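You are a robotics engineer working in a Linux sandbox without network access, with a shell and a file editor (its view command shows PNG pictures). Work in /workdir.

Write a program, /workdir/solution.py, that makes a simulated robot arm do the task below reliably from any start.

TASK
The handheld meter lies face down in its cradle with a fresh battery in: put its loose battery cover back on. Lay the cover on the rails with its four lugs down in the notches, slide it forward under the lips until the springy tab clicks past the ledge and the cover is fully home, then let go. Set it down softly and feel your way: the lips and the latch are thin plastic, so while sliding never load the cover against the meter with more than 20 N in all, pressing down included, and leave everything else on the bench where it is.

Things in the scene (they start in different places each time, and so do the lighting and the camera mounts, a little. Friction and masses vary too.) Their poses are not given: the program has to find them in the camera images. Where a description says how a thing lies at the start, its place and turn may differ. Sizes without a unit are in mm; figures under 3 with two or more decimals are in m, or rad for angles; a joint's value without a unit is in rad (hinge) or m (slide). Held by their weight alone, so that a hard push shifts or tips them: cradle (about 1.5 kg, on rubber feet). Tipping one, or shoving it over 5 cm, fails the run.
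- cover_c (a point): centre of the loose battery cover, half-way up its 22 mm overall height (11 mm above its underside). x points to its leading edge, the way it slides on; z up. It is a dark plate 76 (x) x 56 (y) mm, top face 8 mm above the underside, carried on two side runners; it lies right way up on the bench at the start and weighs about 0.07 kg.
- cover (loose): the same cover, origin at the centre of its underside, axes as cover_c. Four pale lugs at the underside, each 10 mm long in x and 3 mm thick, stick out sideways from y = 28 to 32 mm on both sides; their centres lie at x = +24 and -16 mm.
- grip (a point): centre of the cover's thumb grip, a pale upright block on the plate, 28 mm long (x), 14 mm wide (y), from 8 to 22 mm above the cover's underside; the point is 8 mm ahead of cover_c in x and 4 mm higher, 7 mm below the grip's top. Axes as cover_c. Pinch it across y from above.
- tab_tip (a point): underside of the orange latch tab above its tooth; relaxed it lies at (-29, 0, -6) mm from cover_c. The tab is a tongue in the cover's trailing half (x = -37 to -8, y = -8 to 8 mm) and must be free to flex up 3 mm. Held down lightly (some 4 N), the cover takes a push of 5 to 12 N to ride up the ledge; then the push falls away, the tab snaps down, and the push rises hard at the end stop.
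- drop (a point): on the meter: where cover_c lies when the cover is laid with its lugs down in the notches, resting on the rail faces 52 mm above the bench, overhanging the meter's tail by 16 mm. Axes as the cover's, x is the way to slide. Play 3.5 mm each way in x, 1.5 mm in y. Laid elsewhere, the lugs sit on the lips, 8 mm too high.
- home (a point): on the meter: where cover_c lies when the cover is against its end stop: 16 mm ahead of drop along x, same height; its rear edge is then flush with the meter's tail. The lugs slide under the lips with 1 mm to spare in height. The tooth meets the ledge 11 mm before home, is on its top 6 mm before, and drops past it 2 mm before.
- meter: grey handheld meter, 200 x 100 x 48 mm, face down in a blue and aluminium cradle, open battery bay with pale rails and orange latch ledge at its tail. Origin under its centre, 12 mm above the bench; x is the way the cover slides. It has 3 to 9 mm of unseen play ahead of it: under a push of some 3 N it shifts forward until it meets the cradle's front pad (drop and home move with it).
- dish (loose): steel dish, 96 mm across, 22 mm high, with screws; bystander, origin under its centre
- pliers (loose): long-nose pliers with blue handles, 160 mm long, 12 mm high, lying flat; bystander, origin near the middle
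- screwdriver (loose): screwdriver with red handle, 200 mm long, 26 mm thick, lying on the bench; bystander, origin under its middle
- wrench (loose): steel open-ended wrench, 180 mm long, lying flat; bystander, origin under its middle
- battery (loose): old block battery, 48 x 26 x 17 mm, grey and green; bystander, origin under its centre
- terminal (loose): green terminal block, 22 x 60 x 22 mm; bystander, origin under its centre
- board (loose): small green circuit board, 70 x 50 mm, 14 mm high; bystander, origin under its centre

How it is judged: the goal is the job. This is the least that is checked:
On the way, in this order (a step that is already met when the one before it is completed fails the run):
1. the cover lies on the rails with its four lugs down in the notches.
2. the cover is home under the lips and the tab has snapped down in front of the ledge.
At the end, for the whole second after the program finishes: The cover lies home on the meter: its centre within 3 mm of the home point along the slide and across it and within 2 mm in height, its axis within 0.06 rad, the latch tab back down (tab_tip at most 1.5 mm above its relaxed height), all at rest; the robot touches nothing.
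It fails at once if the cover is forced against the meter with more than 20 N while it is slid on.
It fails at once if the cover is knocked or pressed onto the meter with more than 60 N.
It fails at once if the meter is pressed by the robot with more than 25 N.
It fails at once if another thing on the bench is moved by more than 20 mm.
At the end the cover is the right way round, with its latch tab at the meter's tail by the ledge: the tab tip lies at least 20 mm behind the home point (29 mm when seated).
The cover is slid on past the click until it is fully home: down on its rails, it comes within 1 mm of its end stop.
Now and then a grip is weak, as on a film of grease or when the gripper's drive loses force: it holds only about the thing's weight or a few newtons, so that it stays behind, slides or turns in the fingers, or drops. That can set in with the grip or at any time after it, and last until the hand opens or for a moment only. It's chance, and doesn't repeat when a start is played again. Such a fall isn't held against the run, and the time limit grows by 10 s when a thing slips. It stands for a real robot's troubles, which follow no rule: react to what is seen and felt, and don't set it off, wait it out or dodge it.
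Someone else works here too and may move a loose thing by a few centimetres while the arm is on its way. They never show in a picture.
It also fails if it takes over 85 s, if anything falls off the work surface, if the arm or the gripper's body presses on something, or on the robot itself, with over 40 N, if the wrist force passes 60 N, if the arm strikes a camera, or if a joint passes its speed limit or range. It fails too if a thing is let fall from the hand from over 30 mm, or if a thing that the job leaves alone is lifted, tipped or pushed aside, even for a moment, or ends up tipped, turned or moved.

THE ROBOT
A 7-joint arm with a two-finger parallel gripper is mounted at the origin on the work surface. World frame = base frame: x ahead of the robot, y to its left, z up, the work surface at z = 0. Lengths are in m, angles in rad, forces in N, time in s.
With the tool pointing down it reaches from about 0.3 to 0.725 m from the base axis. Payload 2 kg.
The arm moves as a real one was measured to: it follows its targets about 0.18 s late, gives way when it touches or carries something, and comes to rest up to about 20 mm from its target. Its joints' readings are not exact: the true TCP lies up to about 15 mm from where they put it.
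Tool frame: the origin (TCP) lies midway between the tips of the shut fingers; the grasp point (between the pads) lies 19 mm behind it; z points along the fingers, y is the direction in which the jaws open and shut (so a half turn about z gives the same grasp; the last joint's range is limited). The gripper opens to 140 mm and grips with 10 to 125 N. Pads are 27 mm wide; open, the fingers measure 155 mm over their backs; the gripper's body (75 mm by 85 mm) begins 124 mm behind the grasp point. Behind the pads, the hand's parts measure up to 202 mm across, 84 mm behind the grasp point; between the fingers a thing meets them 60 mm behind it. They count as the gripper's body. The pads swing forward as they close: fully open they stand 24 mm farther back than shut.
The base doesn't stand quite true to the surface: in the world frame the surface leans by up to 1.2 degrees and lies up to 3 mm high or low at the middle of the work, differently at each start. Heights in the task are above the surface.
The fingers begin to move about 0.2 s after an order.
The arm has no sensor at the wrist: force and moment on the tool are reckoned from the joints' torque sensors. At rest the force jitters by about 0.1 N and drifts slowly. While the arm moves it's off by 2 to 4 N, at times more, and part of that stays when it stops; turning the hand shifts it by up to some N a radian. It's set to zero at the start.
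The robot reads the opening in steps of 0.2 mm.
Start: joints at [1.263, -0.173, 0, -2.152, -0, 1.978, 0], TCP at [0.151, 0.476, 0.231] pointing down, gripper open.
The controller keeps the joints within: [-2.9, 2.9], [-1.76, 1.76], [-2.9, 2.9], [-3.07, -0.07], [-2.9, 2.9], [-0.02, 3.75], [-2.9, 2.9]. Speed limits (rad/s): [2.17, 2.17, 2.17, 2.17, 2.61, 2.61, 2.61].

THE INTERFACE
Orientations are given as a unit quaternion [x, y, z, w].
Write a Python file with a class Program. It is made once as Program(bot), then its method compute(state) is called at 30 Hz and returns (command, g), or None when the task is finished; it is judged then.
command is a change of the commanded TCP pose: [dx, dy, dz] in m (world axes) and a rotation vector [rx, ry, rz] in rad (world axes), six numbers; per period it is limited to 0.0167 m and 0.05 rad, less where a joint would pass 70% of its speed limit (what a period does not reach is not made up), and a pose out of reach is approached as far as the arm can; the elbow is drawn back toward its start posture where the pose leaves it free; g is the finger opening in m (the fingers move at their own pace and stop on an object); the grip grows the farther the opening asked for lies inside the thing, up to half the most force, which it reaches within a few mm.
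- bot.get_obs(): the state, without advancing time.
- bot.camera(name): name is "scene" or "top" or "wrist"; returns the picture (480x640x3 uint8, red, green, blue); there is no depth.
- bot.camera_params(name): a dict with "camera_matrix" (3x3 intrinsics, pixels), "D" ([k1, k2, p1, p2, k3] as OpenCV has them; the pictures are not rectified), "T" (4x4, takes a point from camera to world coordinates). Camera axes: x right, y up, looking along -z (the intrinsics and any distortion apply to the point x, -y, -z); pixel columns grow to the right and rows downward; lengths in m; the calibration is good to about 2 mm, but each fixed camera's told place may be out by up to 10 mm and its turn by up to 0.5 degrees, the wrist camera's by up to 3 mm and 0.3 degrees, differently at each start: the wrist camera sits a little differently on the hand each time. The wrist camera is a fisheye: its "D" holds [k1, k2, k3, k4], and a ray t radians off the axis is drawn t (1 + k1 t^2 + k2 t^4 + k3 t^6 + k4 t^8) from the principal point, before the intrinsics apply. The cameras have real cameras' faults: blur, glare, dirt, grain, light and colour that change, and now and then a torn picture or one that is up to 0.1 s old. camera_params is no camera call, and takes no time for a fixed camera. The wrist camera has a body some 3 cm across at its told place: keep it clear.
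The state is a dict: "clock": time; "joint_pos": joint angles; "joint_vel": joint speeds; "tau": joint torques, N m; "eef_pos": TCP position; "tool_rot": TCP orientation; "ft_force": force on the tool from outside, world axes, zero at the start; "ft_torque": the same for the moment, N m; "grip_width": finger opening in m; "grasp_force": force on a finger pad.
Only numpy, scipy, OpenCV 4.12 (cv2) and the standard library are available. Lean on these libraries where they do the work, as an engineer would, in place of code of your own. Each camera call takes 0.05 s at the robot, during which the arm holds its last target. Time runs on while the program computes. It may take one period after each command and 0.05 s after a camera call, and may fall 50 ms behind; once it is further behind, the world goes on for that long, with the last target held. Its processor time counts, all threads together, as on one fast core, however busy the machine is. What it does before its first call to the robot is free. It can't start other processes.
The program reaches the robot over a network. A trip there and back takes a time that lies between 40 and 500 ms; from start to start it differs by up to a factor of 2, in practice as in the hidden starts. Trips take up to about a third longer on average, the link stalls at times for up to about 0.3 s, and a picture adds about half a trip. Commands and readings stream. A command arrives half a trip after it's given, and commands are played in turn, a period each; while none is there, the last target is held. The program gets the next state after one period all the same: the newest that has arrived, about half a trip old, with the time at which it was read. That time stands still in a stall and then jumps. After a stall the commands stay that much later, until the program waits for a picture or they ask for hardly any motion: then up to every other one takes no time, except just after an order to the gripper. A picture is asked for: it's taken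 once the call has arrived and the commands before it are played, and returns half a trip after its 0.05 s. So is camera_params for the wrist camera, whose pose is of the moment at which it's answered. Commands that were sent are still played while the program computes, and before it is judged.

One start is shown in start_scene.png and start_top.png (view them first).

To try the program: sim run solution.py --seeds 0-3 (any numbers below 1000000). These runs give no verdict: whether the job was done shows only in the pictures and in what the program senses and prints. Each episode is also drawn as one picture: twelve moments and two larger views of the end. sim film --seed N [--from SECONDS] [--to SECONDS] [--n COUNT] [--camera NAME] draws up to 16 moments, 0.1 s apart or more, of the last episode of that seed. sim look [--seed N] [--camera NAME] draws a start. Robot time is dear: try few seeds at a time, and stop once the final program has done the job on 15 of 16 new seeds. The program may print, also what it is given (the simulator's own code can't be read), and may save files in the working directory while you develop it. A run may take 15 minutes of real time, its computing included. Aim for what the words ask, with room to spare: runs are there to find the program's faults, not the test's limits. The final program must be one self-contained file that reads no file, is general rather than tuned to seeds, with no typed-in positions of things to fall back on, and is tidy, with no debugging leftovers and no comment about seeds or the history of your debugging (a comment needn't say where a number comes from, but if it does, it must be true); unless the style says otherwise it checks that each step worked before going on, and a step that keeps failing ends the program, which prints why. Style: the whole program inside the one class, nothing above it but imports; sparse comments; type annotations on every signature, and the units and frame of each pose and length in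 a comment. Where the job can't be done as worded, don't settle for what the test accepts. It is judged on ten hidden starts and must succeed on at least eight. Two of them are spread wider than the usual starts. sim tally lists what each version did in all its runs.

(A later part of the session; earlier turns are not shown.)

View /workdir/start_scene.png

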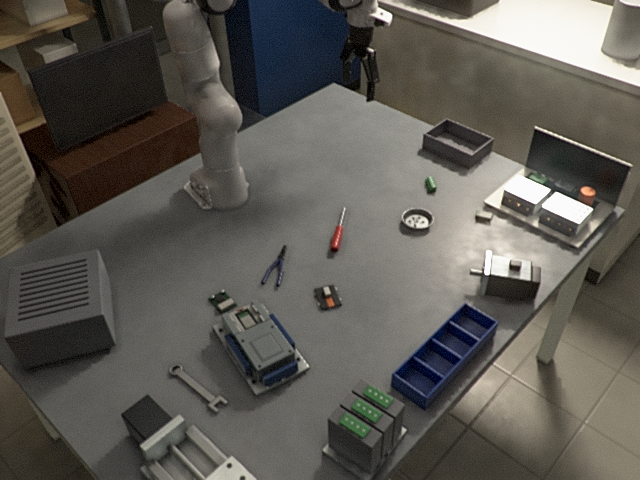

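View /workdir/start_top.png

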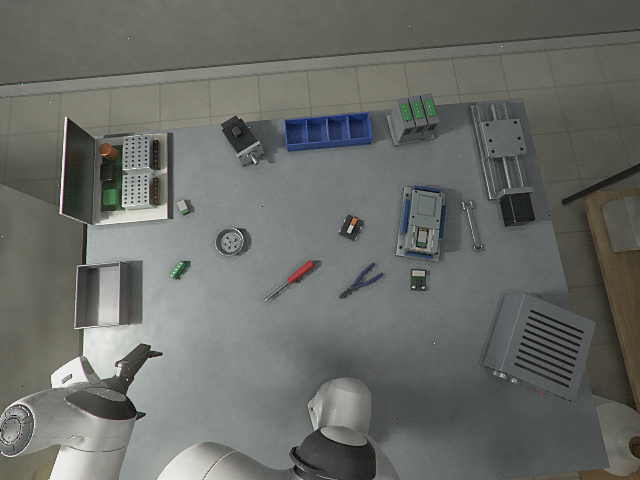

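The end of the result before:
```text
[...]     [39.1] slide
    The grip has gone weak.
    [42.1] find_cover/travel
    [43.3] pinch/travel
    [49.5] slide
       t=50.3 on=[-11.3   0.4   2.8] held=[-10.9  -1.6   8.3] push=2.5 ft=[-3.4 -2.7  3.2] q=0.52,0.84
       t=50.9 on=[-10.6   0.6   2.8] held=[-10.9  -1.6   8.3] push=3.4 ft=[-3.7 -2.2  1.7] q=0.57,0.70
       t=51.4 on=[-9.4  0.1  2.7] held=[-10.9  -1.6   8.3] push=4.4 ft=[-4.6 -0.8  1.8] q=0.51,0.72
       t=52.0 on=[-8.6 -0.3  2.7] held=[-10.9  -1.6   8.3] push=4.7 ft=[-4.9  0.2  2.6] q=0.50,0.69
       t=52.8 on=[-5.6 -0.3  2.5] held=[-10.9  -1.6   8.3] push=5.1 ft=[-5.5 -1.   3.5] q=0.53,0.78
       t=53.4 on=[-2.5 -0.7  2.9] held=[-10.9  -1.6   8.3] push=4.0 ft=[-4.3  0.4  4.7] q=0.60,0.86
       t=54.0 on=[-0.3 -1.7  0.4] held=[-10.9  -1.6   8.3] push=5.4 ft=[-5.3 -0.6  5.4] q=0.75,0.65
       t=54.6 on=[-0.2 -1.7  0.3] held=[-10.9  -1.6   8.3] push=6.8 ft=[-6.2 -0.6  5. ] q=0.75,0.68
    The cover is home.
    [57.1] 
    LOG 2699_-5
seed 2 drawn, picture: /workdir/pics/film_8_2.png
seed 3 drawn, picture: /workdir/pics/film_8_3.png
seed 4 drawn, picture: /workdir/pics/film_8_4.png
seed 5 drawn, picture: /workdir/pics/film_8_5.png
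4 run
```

```bash
cd /workdir; python3 dev/show.py 2609_10 fp | cut -c1-190; python3 dev/show.py 2699_-5 p 25 56; python3 dev/ov.py 2609_10 12,16,17,18,19,31
```

View /workdir/pics/t.png

View /workdir/pics/t2.png

```text
0.1 v-1 search meter q=0.73 [544.1 177.1  52. ] [ 0.   0.  48.4] hand [ 544.1 -177.1  -52. ] [3141.6    0.   -48.4] 
0.1 v-1 search bay q=0.51 [548.  179.3  52. ] [ 0.   0.  40.3] hand [ 548.  -179.3  -52. ] [3141.6    0.   -40.3] 
0.1 v-1 search bay q=0.10 [643.1 199.9  52. ] [    0.      0.  -3030.3] hand [ 643.1 -199.9  -52. ] [-3141.6     0.   3030.3] 
0.1 v-1 search cover q=0.91 [ 595. -198.    0.] [   0.     0.  2578.4] hand [595. 198.   0.] [-3141.6     0.  -2578.4] 
4.1 v0 search bay q=0.52 [556.8 184.1  52. ] [ 0.   0.  58.6] hand [-49.4   0.4 -82.6] [-11.8   3.    3.1] 
4.1 v0 fit meter q=0.88 [555.5 184.1  58.3] [ -6.3 -73.8  43.6] hand [-50.7   0.5 -76.3] [-18.2 -70.9 -11. ] survey_meter<run
5.6 v1 fit meter q=0.87 [554.5 185.9  59.3] [-11.9 -63.2  48.7] hand [-70.4 -34.9 -27. ] [-10.5  -0.8  -5.7] see_meter<survey_meter
7.1 v2 fit meter q=0.86 [555.1 184.7  58.7] [-14.  -66.4  44.4] hand [-76.3  28.3 -31.3] [-8.7 -6.  -0.9] see_meter<survey_meter
10.7 v3 search cover q=0.88 [ 589.2 -175.8   11.6] [ -29.    62.2 2592.4] hand [-42.  -20.2 -80.4] [ -9.4  13.3 124.3] 
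10.7 v3 fit cover q=0.86 [ 587.7 -176.8    8.2] [  -8.8   45.1 2629.4] hand [-41.3 -18.4 -83.8] [  9.   -4.5 160.9] spot_cover<find_cover
12.1 v4 fit cover q=0.89 [ 587.7 -175.7    7.2] [ -13.4   33.5 2628.2] hand [-16.5  -1.9 -26.2] [ -5.2   2.6 143.7] see_cover<pinch
16.1 v5 fit cover q=0.92 [ 588.4 -177.7    6.7] [ -18.4   36.  2492.5] hand [-7.8  0.4 -7.2] [-0.  -0.1 -0.2] see_held<pick
16.9 v6 fit cover q=0.81 [ 590.5 -177.7   16.6] [ -21.6   39.7 2493. ] hand [-7.8  0.4 -7.1] [-0.  -3.  -0.3] see_held<pick
21.2 v7 fit cover q=0.84 [535.5 178.7  85.8] [-14.4 -78.7  79.4] hand [-7.9  0.2 -7.2] [ 0.1 -7.  -0.4] see_held<lay
21.4 v8 fit meter q=0.78 [555.1 184.9  62.1] [-10.6 -67.8  43.4] hand [ 10.4   5.6 -32.2] [  1.5   4.4 -35.5] see_meter<lay
22.6 v9 fit cover q=0.56 [539.  183.6  82.2] [-13.2 -80.8  44.6] hand [-8.5  0.4 -6.3] [  0.3 -10.7   0.1] see_held<lay
22.8 v10 fit meter q=0.69 [554.8 185.2  62.9] [-10.3 -67.8  39.9] hand [  6.    1.6 -26.6] [ 2.9  2.4 -4.4] see_meter<lay
27.6 v11 fit cover q=0.70 [540.4 184.9  60.8] [-10.5 -68.   40.8] hand [-7.6  0.4 -5.8] [-0.8  0.1  3. ] see_both<lay
27.6 v11 fit meter q=0.79 [554.  185.6  61.8] [-10.2 -67.5  39.3] hand [ 6.1  0.6 -5.8] [-0.6  0.7  1.5] see_both<lay
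28.5 v12 fit cover q=0.63 [540.7 185.2  61. ] [-10.4 -67.4  41.4] hand [-7.7  0.4 -6.1] [-1.2  1.7  4.2] see_both<slide
28.5 v12 fit meter q=0.78 [554.9 185.7  61.6] [-10.3 -67.4  41. ] hand [ 6.6  0.3 -6.5] [-1.2  1.7  3.8] see_both<slide
29.1 v13 fit cover q=0.56 [541.1 185.4  61.3] [-10.4 -67.3  42.9] hand [-7.7  0.5 -5.8] [-2.2  1.6  7.9] see_both<slide
29.1 v13 fit meter q=0.77 [555.5 185.8  61.6] [-10.2 -67.3  40.7] hand [ 6.6  0.4 -6.4] [-2.2  1.6  5.7] see_both<slide
29.7 v14 fit cover q=0.59 [543.2 185.7  61.7] [-10.7 -67.2  47.3] hand [-7.9  0.7 -5.4] [-2.5  3.3 13.3] see_both<slide
29.7 v14 fit meter q=0.80 [555.  185.9  61.4] [-10.3 -67.2  41.3] hand [ 3.8  0.4 -6.6] [-2.4  3.3  7.4] see_both<slide
30.3 v15 fit cover q=0.54 [545.4 185.8  61.5] [-10.3 -67.1  41.3] hand [-8.   0.4 -5.9] [-2.9  5.3  7.9] see_both<slide
30.3 v15 fit meter q=0.77 [555.3 185.9  61.1] [-10.1 -67.1  40.1] hand [ 1.8  0.1 -7.1] [-2.8  5.4  6.8] see_both<slide
30.9 v16 fit cover q=0.59 [547.5 186.3  62.1] [-10.7 -66.9  48.2] hand [-8.5  0.7 -5.8] [-1.6  2.9 15.9] see_both<slide
30.9 v16 fit meter q=0.78 [555.2 185.8  61.1] [-10.1 -66.9  41.8] hand [-1.  -0.  -7.4] [-1.5  2.9  9.6] see_both<slide
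31.5 v17 fit cover q=0.60 [548.8 186.4  62.3] [-10.8 -66.8  49.6] hand [-9.8  0.8 -5.7] [-1.4  3.6 18.6] see_both<slide
31.5 v17 fit meter q=0.86 [555.6 185.9  61. ] [-10.  -66.9  40.8] hand [-3.1  0.  -7.5] [-1.2  3.6  9.9] see_both<slide
32.1 v18 fit cover q=0.31 [555.5 186.4  62.7] [-10.1 -66.8  40.3] hand [-7.   0.5 -5.6] [-0.8  3.8 11.2] see_both<slide
32.1 v18 fit meter q=0.82 [556.1 185.9  61. ] [ -9.8 -66.9  38.8] hand [-6.5  0.  -7.3] [-0.5  3.8  9.7] see_both<slide
32.3 v19 fit cover q=0.55 [548.5 186.2  62.1] [-10.4 -66.8  44.6] hand [-15.    0.5  -5.6] [-0.5  3.4 15.9] see_both<slide
32.3 v19 fit meter q=0.82 [555.3 185.9  60.8] [ -9.8 -66.8  40.1] hand [-8.4  0.1 -7.3] [-0.3  3.5 11.4] see_both<slide
34.9 v20 fit cover q=0.44 [553.  185.8  63.2] [ -9.7 -67.1  37.7] hand [-18.5  -0.9 -30.6] [-0.1  9.7  3.6] see_both<slide
34.9 v20 fit meter q=0.90 [555.1 185.5  60.1] [-10.2 -66.5  47. ] hand [-16.6  -1.2 -33.9] [ 0.1 10.3 12.8] see_both<slide
35.1 v21 fit cover q=0.44 [553.1 185.8  63. ] [ -9.7 -67.   37.1] hand [-18.3  -0.9 -30.8] [-0.1  9.9  3. ] see_both<slide
35.1 v21 fit meter q=0.90 [555.1 185.5  60.1] [-10.2 -66.5  46.8] hand [-16.5  -1.2 -33.9] [ 0.1 10.3 12.7] see_both<slide
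36.2 v22 search cover q=0.78 [544.3 181.4   8. ] [-11.1 -66.6  59.6] hand [-67.4  -4.8 -90.7] [ 2.5  6.4 19.3] 
36.2 v22 search cover q=0.79 [540.3 185.8  65.8] [-11.1 -66.6  59.6] hand [-67.1  -0.9 -32.7] [ 2.5  6.4 19.3] 
36.2 v22 fit cover q=0.63 [540.9 184.9  58.7] [-18.7 -56.8  27.7] hand [-67.   -1.9 -39.9] [ -7.4  16.6 -12.4] spot_cover<find_cover
37.5 v23 fit cover q=0.58 [540.2 185.1  63.3] [-19.2 -64.9  23.7] hand [-12.5  -3.  -24.3] [ -2.9 -19.4 -23. ] see_cover<pinch
42.6 v24 search cover q=0.79 [545.9 182.7   8.1] [ -9.7 -66.8  38.7] hand [-59.3   2.5 -93.7] [12.9 17.9 38.1] 
42.6 v24 search cover q=0.79 [542.  185.1  66. ] [ -9.7 -66.8  38.7] hand [-58.3   3.7 -35.7] [12.9 17.9 38.1] 
42.6 v24 fit cover q=0.66 [541.6 184.2  57.5] [-46.2 -64.5   7.6] hand [-59.4   3.  -44.2] [-26.2  21.    7.2] spot_cover<find_cover
43.9 v25 fit cover q=0.70 [541.3 184.8  59.7] [-42.8 -65.4  10.1] hand [-12.3   0.2 -29. ] [ 9.8 -1.5  4.4] see_cover<pinch
49.0 v26 fit cover q=0.53 [542.4 187.3  59.9] [-10.2 -67.   42.8] hand [-10.4   1.3  -7.9] [32.6  1.2 33.3] see_both<slide
49.0 v26 fit meter q=0.86 [554.5 187.3  61.2] [ -9.4 -66.8  34.5] hand [ 1.8  1.1 -7.4] [32.9  1.7 25. ] see_both<slide
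49.6 v27 fit cover q=0.63 [544.  188.   60.5] [-10.  -66.8  41.5] hand [-10.3   1.2  -7.5] [32.1  1.1 28.8] see_both<slide
49.6 v27 fit meter q=0.87 [555.1 187.4  61.2] [ -9.4 -66.8  36.5] hand [ 0.9  0.4 -7.6] [32.3  1.3 23.8] see_both<slide
50.2 v28 fit cover q=0.58 [544.7 188.1  60.6] [ -9.8 -66.7  40.9] hand [-10.2   1.1  -7.5] [32.1  1.6 28.5] see_both<slide
50.2 v28 fit meter q=0.88 [555.  187.4  61.3] [ -9.2 -66.8  34.7] hand [ 0.1  0.3 -7.5] [32.3  1.8 22.3] see_both<slide
50.8 v29 fit cover q=0.55 [546.5 188.1  60.4] [ -9.8 -66.7  41.5] hand [-9.9  1.2 -7.8] [32.2  2.  30. ] see_both<slide
50.8 v29 fit meter q=0.89 [555.3 187.4  61.2] [ -9.4 -66.7  39.3] hand [-1.2  0.4 -7.7] [32.5  2.  27.9] see_both<slide
51.4 v30 fit cover q=0.63 [548.7 188.1  60.6] [ -9.6 -66.7  40.2] hand [-9.8  1.2 -8.1] [31.8  2.3 31.3] see_both<slide
51.4 v30 fit meter q=0.89 [555.9 187.3  61.3] [ -9.1 -66.8  36.9] hand [-2.6  0.4 -8. ] [32.   2.3 27.9] see_both<slide
52.0 v31 fit cover q=0.61 [551.3 188.2  61. ] [ -9.7 -66.7  42.8] hand [-9.8  1.3 -7.8] [32.3  1.7 35.1] see_both<slide
52.0 v31 fit meter q=0.89 [557.5 187.4  61.3] [ -9.1 -66.8  37.8] hand [-3.6  0.5 -7.9] [32.6  1.7 30.2] see_both<slide
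52.5 v32 fit cover q=0.62 [554.7 188.1  61.2] [ -9.6 -66.7  42.8] hand [-9.9  1.3 -7.7] [32.   2.2 34. ] see_both<slide
52.5 v32 fit meter q=0.86 [561.  187.4  61.4] [ -9.  -66.8  38.1] hand [-3.6  0.5 -7.9] [32.3  2.3 29.3] see_both<slide
53.1 v33 fit cover q=0.58 [559.9 187.   61. ] [ -8.5 -66.9  29.5] hand [-10.    1.1  -7.5] [33.2  1.1 19.1] see_both<slide
53.1 v33 fit meter q=0.89 [560.6 187.5  61.2] [ -8.7 -66.8  37.4] hand [-9.3  1.5 -7.3] [33.5  0.8 26.9] see_both<slide
53.7 v34 fit cover q=0.62 [560.  187.   61.2] [ -8.3 -66.8  30.1] hand [-10.    1.1  -7.4] [34.5 -1.3 17.8] see_both<slide
53.7 v34 fit meter q=0.94 [560.5 187.6  61. ] [ -8.4 -66.8  35.9] hand [-9.5  1.7 -7.6] [34.8 -1.5 23.6] see_both<slide
54.3 v35 fit cover q=0.59 [560.  187.   61.1] [ -8.1 -66.8  30.4] hand [-10.    1.1  -7.5] [34.6 -1.2 18.2] see_both<slide
54.3 v35 fit meter q=0.91 [560.7 187.6  60.8] [ -8.2 -66.8  35.2] hand [-9.4  1.7 -7.8] [34.9 -1.4 22.9] see_both<slide
56.9 v36 fit cover q=0.62 [560.  186.4  62.5] [ -8.9 -67.5  36.9] hand [-18.8   0.2 -32.1] [31.3 13.7 28.4] see_both<slide
56.9 v36 fit meter q=0.95 [560.7 187.2  60.1] [ -8.5 -66.2  40.4] hand [-18.4   1.1 -34.6] [32.  14.8 31.9] see_both<slide
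0.1 survey_meter/travel | 2.9 survey_meter/travel/come_to_rest | 3.9 survey_meter/travel | 4.7 survey_meter/travel/come_to_rest | 5.4 survey_meter/travel | 6.1 survey_meter/travel/come_to_re
0.0 survey_meter/travel | 2.7 survey_meter/travel/come_to_rest | 3.7 survey_meter/travel | 4.5 survey_meter/travel/come_to_rest | 5.3 survey_meter/travel | 6.0 survey_meter/travel/come_to_rest | 6.7 find_cover/travel | 10.6 find_cover/travel/come_to_rest | 11.0 pick/pinch/travel | 11.8 pick/pinch/travel/come_to_rest | 12.5 pick/pinch/glide | 13.5 pick/pinch/settle | 14.5 pick/pinch/touch_down | 16.2 pick/pinch/shut/set_fingers | 16.8 pick/rise | 17.6 pick/wait | 17.8 pick/rise_to/rise | 18.9 lay | 23.2 lay/glide | 23.9 lay/settle | 24.7 lay/glide | 25.7 lay/settle | 26.1 lay/touch_down | 28.2 lay/set_fingers | 28.8 lay/shut/set_fingers | 29.6 slide | 30.2 slide/let_go | 31.0 slide/let_go/set_fingers | 31.7 slide/let_go/rise | 32.2 slide/let_go/come_to_rest | 32.6 find_cover/travel | 33.3 find_cover/travel/come_to_rest | 33.8 pinch/travel | 34.5 pinch/travel/come_to_rest | 35.0 pinch/glide | 35.9 pinch/settle | 36.2 pinch/touch_down | 38.4 pinch/shut/set_fingers | 39.1 slide | 39.7 slide/let_go | 40.5 slide/let_go/set_fingers | 41.2 slide/let_go/rise | 41.7 slide/let_go/come_to_rest | 42.1 find_cover/travel | 42.8 find_cover/travel/come_to_rest | 43.3 pinch/travel | 44.0 pinch/travel/come_to_rest | 44.5 pinch/glide | 45.5 pinch/settle | 47.3 pinch/touch_down | 48.9 pinch/shut/set_fingers | 49.5 slide | 54.4 slide/let_go | 55.5 slide/let_go/set_fingers | 56.1 slide/let_go/rise | 56.6 slide/let_go/come_to_rest | 57.1
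```

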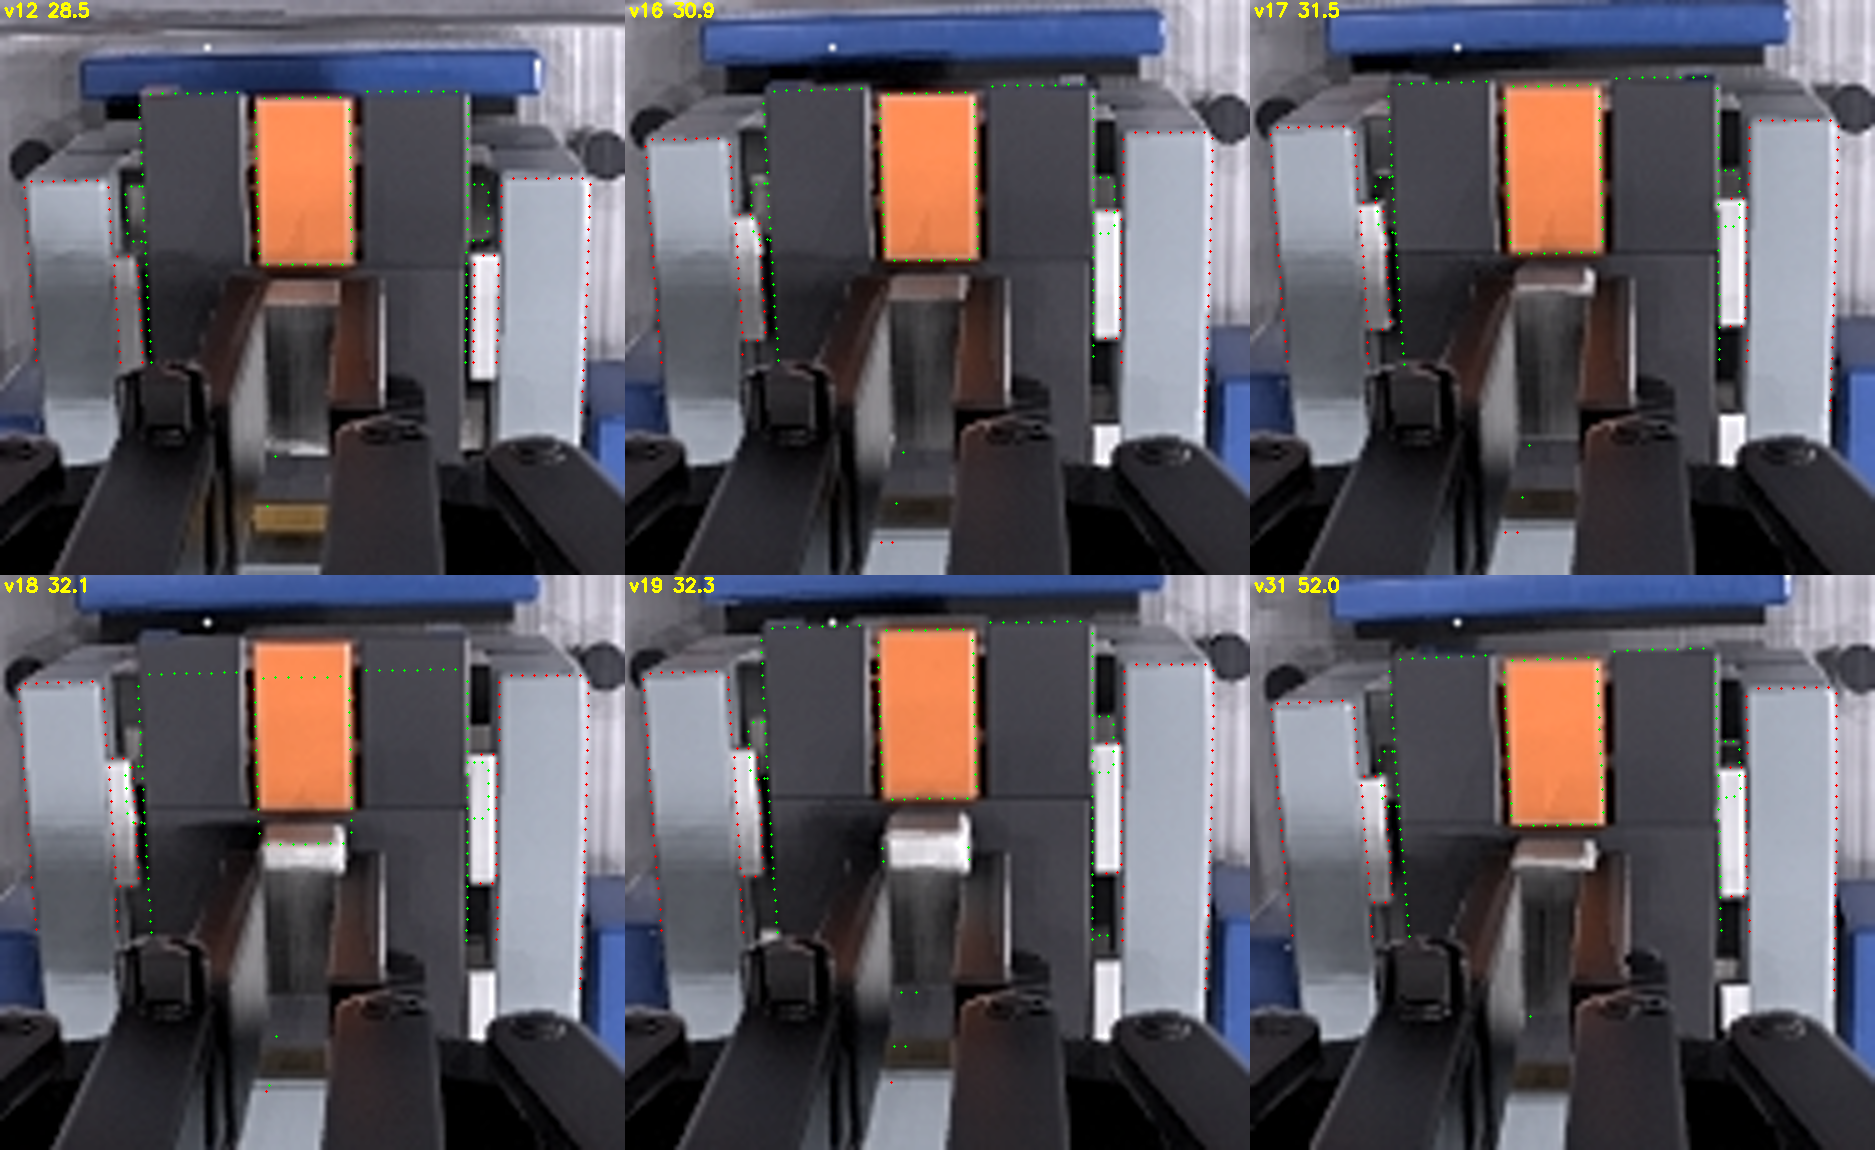

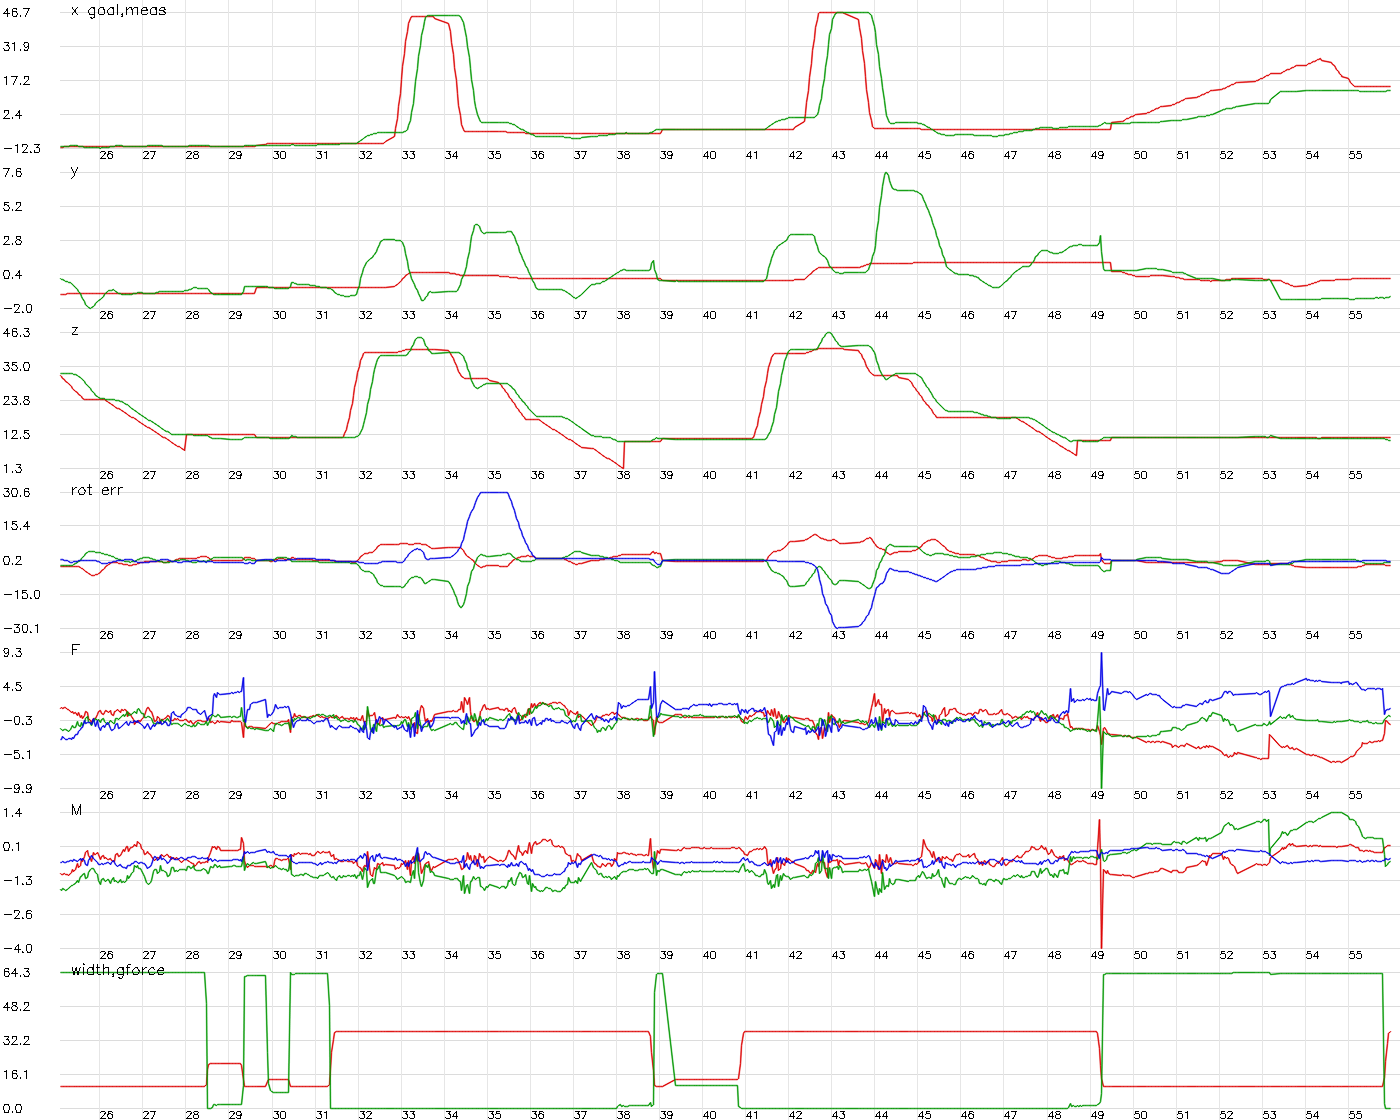

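```bash
cd /workdir; for k in 2681_77 2735_1 2699_-5; do python3 dev/show.py $k f | grep -E "fit" | head -12| cut -c1-150; echo; done; python3 - <<'E'
import sys; sys.path.insert(0,'dev')
from ov import *
o=[]
for k in ['2609_10','2735_1']:
    d=pickle.load(open(f'data/r_{k}.pkl','rb'));print(d['views'][0]['camera_matrix'],d['views'][0]['D'])
    o.append(tile(d,1,True,4,(250,140,160,240)));o.append(tile(d,0,True,6,(245,180,110,160)))
save('pics/t.png',np.hstack(o[:3]))
E
```

View /workdir/pics/t.png

```text
4.6 v0 fit meter q=0.89 [583.1   3.1  57.1] [   1.6  -49.4 -303.4] hand [-56.5  -8.8 -77.2] [ -8.8 -48.7 -28.4] survey_meter<run
6.1 v1 fit meter q=0.83 [582.5   4.9  58.1] [   8.3  -42.9 -296.9] hand [-70.3 -34.7 -27.1] [ 1.9 -4.7 -7.6] see_meter<survey_meter
7.5 v2 fit meter q=0.89 [583.1   2.6  57.4] [  18.1  -41.9 -302.5] hand [-74.7  27.6 -31.2] [ 4.  -3.9 -3.1] see_meter<survey_meter
9.9 v3 fit cover q=0.84 [595.6 211.9   9.6] [-31.3 -43.6 339.3] hand [-48.2 -17.1 -84. ] [-12.3   3.7 -21.3] spot_cover<find_cover
11.3 v4 fit cover q=0.84 [595.3 212.5   8.7] [-23.8 -46.4 341.3] hand [-11.7  -0.1 -26. ] [ 8.4 -4.2 -3.9] see_cover<pinch
16.2 v5 fit cover q=0.64 [596.5 214.6   7.8] [-21.5 -50.9 338.7] hand [ -9.    0.9 -11.1] [ 0.3 -0.1 -1. ] see_held<pick
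17.2 v6 fit cover q=0.69 [601.6 216.5  17.3] [-22.2 -72.  339.3] hand [ -8.9   0.8 -11.4] [ 0.6 -8.5 -1.4] see_held<pick
20.2 v7 fit cover q=0.69 [571.6  10.3  82.1] [  13.6  -75.8 -271.5] hand [ -8.4   1.  -12.6] [  0.7 -37.3  -1.7] see_held<lay
20.4 v8 fit meter q=0.58 [583.1   3.7  60.3] [   9.4  -44.7 -303. ] hand [  3.7  -2.8 -34.7] [ -5.3  -6.8 -33.4] see_meter<lay
21.6 v9 fit cover q=0.83 [567.9   8.9  81.3] [  14.6 -108.3 -307.2] hand [ -8.3   0.9 -12.7] [  0.8 -61.4  -2. ] see_held<lay
21.8 v10 fit meter q=0.71 [579.6   4.6  61. ] [   9.1  -44.7 -297.1] hand [  3.1   0.1 -33.5] [-4.1  2.3  6.9] see_meter<lay
27.6 v11 fit cover q=0.78 [565.4   9.1  57.5] [   8.9  -44.5 -295.1] hand [ -8.3   0.9 -12.2] [-0.9  3.3  1.9] see_both<lay

4.7 v0 fit meter q=0.86 [552.7  73.6  57.3] [ -13.4  -43.1 -305.6] hand [-43.4   1.1 -77.5] [-22.4 -38.8 -32.2] survey_meter<run
6.2 v1 fit meter q=0.83 [552.   74.3  58. ] [ -11.8  -38.5 -298.4] hand [-70.4 -35.7 -28.2] [-4.6 -3.5 -6.8] see_meter<survey_meter
7.7 v2 fit meter q=0.86 [552.6  72.7  57.8] [  -9.3  -35.5 -305.3] hand [-74.2  28.1 -31.6] [-2.8 -3.2 -3.5] see_meter<survey_meter
11.8 v3 fit cover q=0.83 [529.8 367.1   8.8] [  -8.7   31.1 2215. ] hand [-62.1 -15.3 -83.5] [  1.9 -14.5  91.4] spot_cover<find_cover
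13.3 v4 fit cover q=0.84 [529.4 366.6   8.8] [  -7.3   21.1 2215.5] hand [ -8.8  -4.5 -23.7] [ -9.4 -15.6  14.3] see_cover<pinch
16.9 v5 fit cover q=0.78 [530.6 368.1   7.5] [ -12.1   21.1 2213.8] hand [ -8.4   0.5 -10.7] [-0.2 -0.1  0.2] see_held<pick
17.8 v6 fit cover q=0.78 [533.3 371.1  17.4] [ -21.1   14.3 2214.3] hand [ -8.4   0.4 -11. ] [-0.3 -7.3  0.4] see_held<pick
22.2 v7 fit cover q=0.47 [538.3  84.3  84. ] [   1.2  -50.4 -275.8] hand [ -9.1   0.3 -10.6] [ -0.2 -16.5   0.5] see_held<lay
22.4 v8 fit cover q=0.59 [538.1  84.5  83.6] [   1.7  -48.  -275.6] hand [ -9.2   0.2 -10.9] [ -0.2 -14.5   0.7] see_held<lay
22.6 v9 fit meter q=0.54 [552.8  73.6  60.7] [ -11.5  -39.  -304.7] hand [  7.2  -6.3 -34.4] [-14.4  -5.6 -28.6] see_meter<lay
23.9 v10 fit cover q=0.56 [537.   78.   82.3] [ -10.5  -54.1 -309. ] hand [-9.3  0.5 -9.4] [ -0.1 -17.7   1.7] see_held<lay
24.1 v11 fit meter q=0.71 [549.1  74.8  61.4] [ -11.6  -39.  -300.4] hand [  2.5   1.  -30.7] [-1.5 -2.6  9.8] see_meter<lay

4.0 v0 fit meter q=0.91 [530.8 299.9  61.9] [   5.7  -36.8 -142.9] hand [-51.9   2.5 -72.9] [ -4.9 -36.8  21.8] survey_meter<run
5.5 v1 fit meter q=0.88 [529.5 301.   61.5] [   4.6  -37.  -139. ] hand [-71.3 -33.6 -29.7] [ -4.3  -7.7 -11. ] see_meter<survey_meter
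6.9 v2 fit meter q=0.91 [530.7 300.2  62. ] [  21.7  -31.3 -140.9] hand [-73.4  28.9 -31. ] [15.8 -2.   4. ] see_meter<survey_meter
11.2 v3 fit cover q=0.78 [ 515.4 -277.5    1.6] [   2.9   21.4 2748.9] hand [-81.2  22.3 -96.3] [  24.4    6.9 -255.5] spot_cover<find_cover
12.7 v4 fit cover q=0.89 [ 516.4 -275.     1.1] [   6.5   10.4 2755. ] hand [-16.7   1.3 -25. ] [  -9.4    4.8 -248.8] see_cover<pinch
17.1 v5 fit cover q=0.86 [ 516.5 -273.7    1.1] [   5.9   15.8 3010.1] hand [-4.9  1.1 -9. ] [-0.  -0.2 -1.3] see_held<pick
18.0 v6 fit cover q=0.92 [ 517.3 -275.    10.3] [   8.5   13.1 3014.4] hand [-4.7  1.1 -9.4] [-0.1 -7.8 -1.2] see_held<pick
23.4 v7 fit cover q=0.77 [515.3 296.5  87.1] [   9.9  -71.9 -154. ] hand [-4.5  1.  -9.8] [ -0.1 -18.7  -1.8] see_held<lay
23.6 v8 fit meter q=0.78 [531.  300.5  64. ] [  10.6  -35.  -138.2] hand [  9.1   7.2 -33.6] [ 2.5 18.9 13.2] see_meter<lay
24.9 v9 fit cover q=0.77 [514.9 303.6  84. ] [   8.3  -59.2 -139.1] hand [-4.5  1.  -9.8] [ -0.  -21.7  -2.2] see_held<lay
25.0 v10 fit meter q=0.79 [531.5 300.5  61.8] [  10.5  -35.  -136.6] hand [ 11.6  -0.  -32.5] [2.5 2.4 0.7] see_meter<lay
29.0 v11 fit cover q=0.64 [515.4 303.4  63.3] [  10.1  -35.3 -127.8] hand [-4.6  1.8 -8.8] [-0.1 -1.3  9.8] see_both<lay

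[[265.145   0.    315.96 ]
 [  0.    265.475 238.75 ]
 [  0.      0.      1.   ]] [-0.0184 -0.0012 -0.0013  0.    ]
[[265.145   0.    315.96 ]
 [  0.    265.475 238.75 ]
 [  0.      0.      1.   ]] [-0.0184 -0.0012 -0.0013  0.    ]
```

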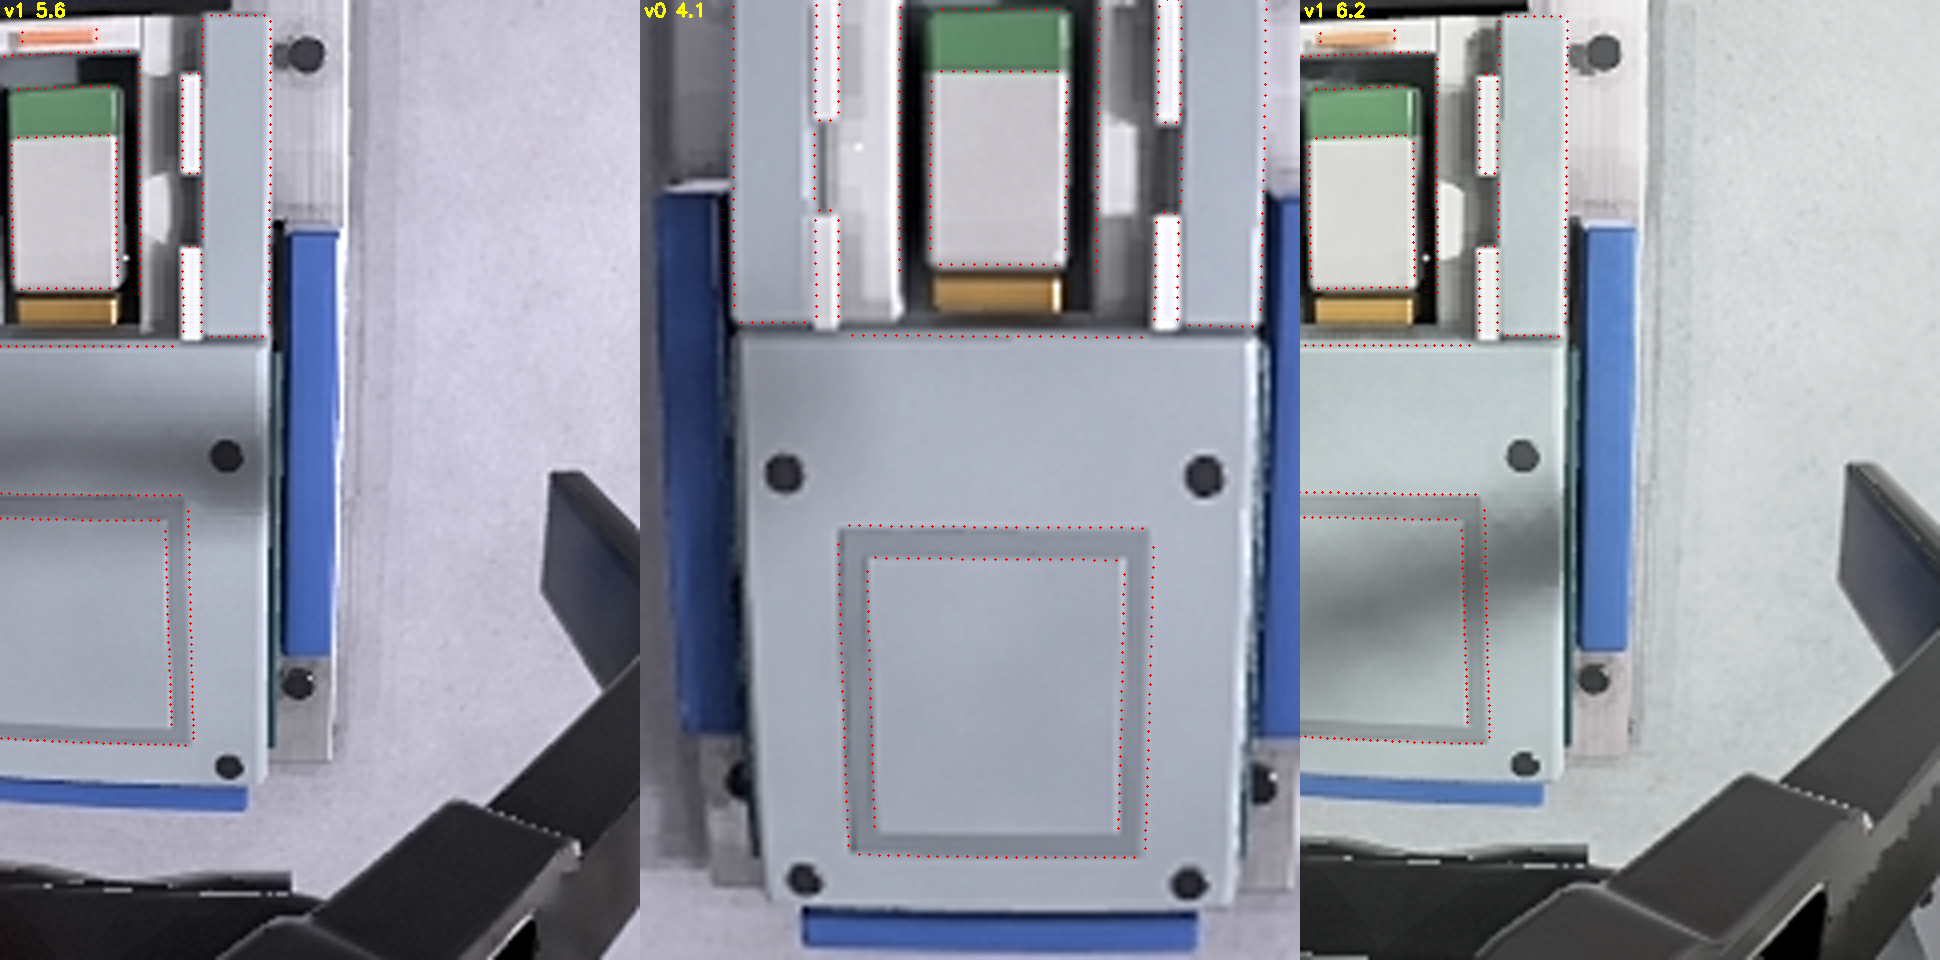

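```bash
cd /workdir; cat > dev/ba.py <<'E'
from common import *
import sys; sys.path.insert(0,'.')
from solution import Program as P
from scipy.optimize import least_squares
from scipy.sparse import lil_matrix
thing=sys.argv[1];E=P.METER_EDGES if thing=='meter' else P.COVER_EDGES;ne=len(E)
d0=pickle.load(open(sorted(glob.glob('data/p0*'))[0],'rb'))
class Bot:
    def __init__(s): s.s=d0['s'];s.im=None
    def get_obs(s): return s.s
    def camera(s,n): return s.im
    def camera_params(s,n): return d0[n+'_p']
bot=Bot();p=P(bot);S=p.edges[thing];k=np.concatenate([[i]*len(P.edge_points([e])) for i,e in enumerate(E)])
groups=[]
if thing=='meter':
    log,sh=pickle.load(open('data/p1.pkl','rb'));g=[]
    for _,im,_,s in sh[:9]:
        bot.s,bot.im=s,im;v=p.look();g.append((v,p.fit(v,'meter',P.pose((.452,.313,.06),(0,0,.305)),(.004,.004,.004,.05,.05,.03),5)[0]))
    groups.append(g)
for f in sorted(glob.glob('data/r_*.pkl')):
    d=pickle.load(open(f,'rb'));g=[];p.meter=np.eye(4)
    for x in d['fits']:
        if x['kind']!='fit' or x['thing']!=thing or x['q']<.5: continue
        if thing=='meter' and 'see_both' in x['by']: break
        bot.s,bot.im=d['views'][x['view']]['state'],d['views'][x['view']]['image'];v=p.look();v['screens']=x['screens']
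        g.append((v,p.fit(v,thing,x['T'],(.002,.002,.003,.02,.02,.02),3)[0]))
        if thing=='cover' and len(g)==2: break
    groups.append(g)
obs=[]
for gi,g in enumerate(groups):
    for v,T in g:
        m=~p.hidden(v['T'][:3,3],v['screens'],T,S[:,:3]);e=S[m];uv=p.project(v,T,e[:,:3])
        tg=p.project(v,T,e[:,:3]+np.cross(e[:,3:6],[0,0,1])*1e-3)-uv;n=tg[:,::-1]*[1,-1];n/=np.linalg.norm(n,axis=1)[:,None]
        n*=np.sign(((p.project(v,T,e[:,:3]+e[:,3:6]*1e-3)-uv)*n).sum(1))[:,None]
        off,st=p.find_edges(v['smooth'],uv,n,e,2);ok=st>4
        obs.append((gi,v,np.where(m)[0][ok],(uv+off[:,None]*n)[ok],n[ok],g[0][1]))
ng,no=len(groups),len(obs);a0=2*ne;b0=a0+12*ng;N=b0+7*no
known={'meter':lambda e:e[4]==8 and 15<abs(e[1])<34 and e[3]<40 or e[1]==-.5,'cover':lambda e:True}[thing]
sig=np.r_[[.25 if known(e) else 1 for e in E],[.1 if e[4] in(0,8,22) and e[1]<45 or thing=='cover' else 1 for e in E],np.tile([10,10,10,50,50,50,1.7,1.7,1.7,3,3,3],ng),np.tile([.5,.5,.5,1,1,1,.25],no)]
def rows(x):
    Q=S[:,:3]+S[:,3:6]*x[k,None]*1e-3;Q[:,2]+=x[ne+k]*1e-3;out=[]
    for i,(gi,v,ix,m,n,T) in enumerate(obs):
        g=x[a0+12*gi:][:12]*1e-3;u=x[b0+7*i:][:7]
        v=dict(v,T=v['T']@P.pose(g[6:9]+u[:3]*1e-3,g[9:]+u[3:6]*1e-3))
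        out.append(((p.project(v,T@P.pose(g[:3],g[3:6]),Q[ix])-m)*n).sum(1)-u[6]*S[ix,6]*(S[ix,7]==0))
    return np.concatenate(out)
x=np.zeros(N);kk=np.concatenate([k[o[2]] for o in obs]);oo=np.concatenate([[i]*len(o[2]) for i,o in enumerate(obs)]);gg=np.array([o[0] for o in obs])[oo]
for it in range(8):
    r=rows(x);J=np.zeros((len(r),N));I=np.arange(len(r))
    def col(sel,idx):
        y=x.copy();y[sel]+=.01;J[I,idx]=(rows(y)-r)/.01
    col(slice(0,ne),kk);col(slice(ne,a0),ne+kk)
    for j in range(12): col(slice(a0+j,b0,12),a0+12*gg+j)
    for j in range(7): col(slice(b0+j,N,7),b0+7*oo+j)
    w=2/(1+(r/.35)**2);x-=np.linalg.solve(J.T@(J*w[:,None])+np.diag(1/sig**2),J.T@(w*r)+x/sig**2)
for i,e in enumerate(E): print(e,round(e[1]+x[i],2),round(e[4]+x[ne+i],2),(kk==i).sum(),np.median(abs(r[kk==i])).round(2),np.sqrt(np.mean(r[kk==i]**2)).round(2))
np.set_printoptions(precision=1)
for gi,g in enumerate(groups):
    T=g[0][1]@P.pose(x[a0+12*gi:][:3]*1e-3,x[a0+12*gi+3:][:3]*1e-3);print(T[:3,3]*1e3,R.from_matrix(T[:3,:3]).as_euler('xyz')*1e3,x[a0+12*gi+6:][:6],[round(float(x[b0+7*i+6]),2) for i,o in enumerate(obs) if o[0]==gi])
pickle.dump([(e[0],round(e[1]+x[i],1),e[2],e[3],round(e[4]+x[ne+i],1),*e[5:]) for i,e in enumerate(E)],open(f'data/ba_{thing}.pkl','wb'))
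E
python3 dev/ba.py meter; python3 dev/ba.py cover
```

```text
('y', 49.5, -36, 34, 7.3, 0, 0) 49.78 6.51 2152 0.24 0.55
('y', 33.7, -22, -2, 8, -1, 0) 33.79 8.02 671 0.13 0.31
('y', 33.7, 18, 36, 8, -1, 0) 33.82 8.01 474 0.15 0.36
('y', 29.5, -22, -2, 8, 1, 0) 29.51 8.0 585 0.14 0.23
('y', 29.5, 18, 36, 8, 1, 0) 29.31 7.95 474 0.12 0.23
('y', 34, -36, -26, 8, 1, 0) 34.19 7.95 340 0.38 0.6
('y', 34, 2, 14, 8, 1, 0) 34.05 7.95 355 0.25 0.47
('x', -23.6, 31, 33, 8, 1, 0) -23.62 8.0 103 0.19 0.3
('x', -0.5, 31, 33, 8, -1, 0) -0.56 8.0 110 0.16 0.26
('x', 16.2, 31, 33, 8, 1, 0) 16.29 8.0 96 0.24 0.34
('x', -37.2, 36, 48, 8, 1, 0) -36.98 8.01 432 0.28 0.81
('x', 37.2, 36, 48, 8, -1, 0) 37.0 7.99 322 0.17 0.25
('x', 39.5, 0, 27, 8, 1, 0) 39.2 8.01 645 0.41 0.62
('y', 18.8, -28, 28, 0, 1, 0) 18.87 0.09 1392 0.11 0.3
('x', -29.9, 0, 16, 0, -1, 0) -30.04 -0.0 432 0.2 0.63
('y', 12.9, -8, 24, -2, -1, 0) 13.11 -2.34 816 0.17 0.35
('x', -9.9, 0, 11, -2, -1, 2) -9.89 -2.17 275 0.21 0.24
('x', -21.8, 0, 11, -2, 1, 2) -21.83 -2.27 245 0.11 0.18
('x', 27, 0, 11, -2, -1, 0) 27.22 -2.17 288 0.14 0.23
('y', 8.9, -35, -33, 3, -1, 1) 8.95 3.28 96 0.22 0.44
('y', 30.2, 80, 144, 8, 1, 0) 30.18 8.05 1247 0.23 0.45
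('x', 76.1, 0, 28, 8, -1, 0) 76.29 8.12 664 0.16 0.23
('x', 146.1, 0, 28, 8, 1, 0) 145.96 8.27 514 0.12 0.19
('y', 24.6, 85, 139, 9, -1, 0) 24.63 7.92 1064 0.23 0.35
('x', 82.1, 0, 23, 9.3, 1, 0) 81.89 9.57 511 0.12 0.18
[450.5 314.4  60. ] [  0.4  -7.2 307.2] [ 0.6  0.   0.   4.2 -5.1  1.6] [-0.08, -0.09, -0.08, -0.11, -0.05, -0.07, -0.11, -0.06, -0.1]
[554.  185.5  59.1] [ -7.8 -63.5  45.4] [ 0.2  0.3 -0.   3.3 -1.3  0.4] [0.07, 0.13, 0.0, 0.04, -0.06]
[582.4   4.2  57.5] [  14.7  -44.6 -301.2] [ 0.1  0.1 -0.1  2.  -1.2  0. ] [0.16, 0.17, 0.01, 0.26, 0.01]
[529.9 300.4  62. ] [  14.5  -32.  -140.6] [-0.2  0.2  0.1  1.5 -0.4  0.9] [0.01, -0.01, -0.01, -0.08, -0.06]
[551.8  74.1  57.9] [  -9.3  -38.  -303. ] [ 0.2  0.2 -0.   2.1 -0.7  0.6] [0.12, 0.2, 0.05, 0.07, 0.25]
[451.5 314.6  60.4] [ -8.5 -12.8 307.9] [ 0.5  0.3  0.4  0.5 -2.   2.1] [-0.08, -0.06, -0.04, -0.11, -0.01]
('y', 8, -35, -10, 8, -1, 1) 8.22 8.0 260 0.16 0.3
('x', -37, 0, 6.5, 8, 1, 1) -37.1 8.0 80 0.12 0.15
('x', -8, 0, 6.5, 8, -1, 1) -8.03 8.0 80 0.12 0.22
('x', -38, 11, 26, 8, -1, 0) -38.2 8.0 135 0.27 0.76
('x', 38, 0, 26, 8, 1, 0) 38.08 8.0 182 0.09 0.34
('y', 28, -36, 36, 8, 1, 0) 27.98 7.99 497 0.2 0.61
('y', 32, -19.5, -12.5, 3, -1, 0) 32.06 3.01 79 0.33 0.43
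('y', 32, 20.5, 27.5, 3, -1, 0) 31.94 3.0 46 0.38 0.44
('x', -21, 29.5, 31, 3, 1, 0) -20.96 3.0 40 0.18 0.27
('x', -11, 29.5, 31, 3, -1, 0) -10.86 3.0 40 0.22 0.32
('x', 19, 29.5, 31, 3, 1, 0) 19.07 3.0 23 0.2 0.28
('x', 29, 29.5, 31, 3, -1, 0) 29.11 3.0 21 0.16 0.26
('y', 7, -3, 20, 22, -1, 0) 6.93 22.0 240 0.14 0.32
('x', 22, 0, 5, 22, -1, 0) 21.88 21.99 60 0.12 0.17
[ 587.6 -176.1    7. ] [  -0.3   33.7 2631.8] [ 0.1 -0.   0.  -0.4  0.3  0.4] [-0.1, -0.06]
[595.4 212.3   9.1] [-28.2 -41.5 337.1] [-0.  -0.  -0.   0.  -0.4 -0.5] [0.03, 0.03]
[ 515.9 -275.7    0. ] [   8.3    3.2 2754.7] [ 0.1  0.1 -0.3  0.2  1.7  2.6] [-0.05, -0.05]
[529.7 366.7   8.4] [  -7.    21.2 2216.3] [-0.   0.2  0.1  0.2 -0.4 -0.6] [0.02, -0.06]
[ 592.9 -226.4    4.8] [    7.4   -23.1 -2242.4] [ 0.7 -1.1 -0.2 -0.  -1.8 -0.8] [-0.03, -0.0]
```

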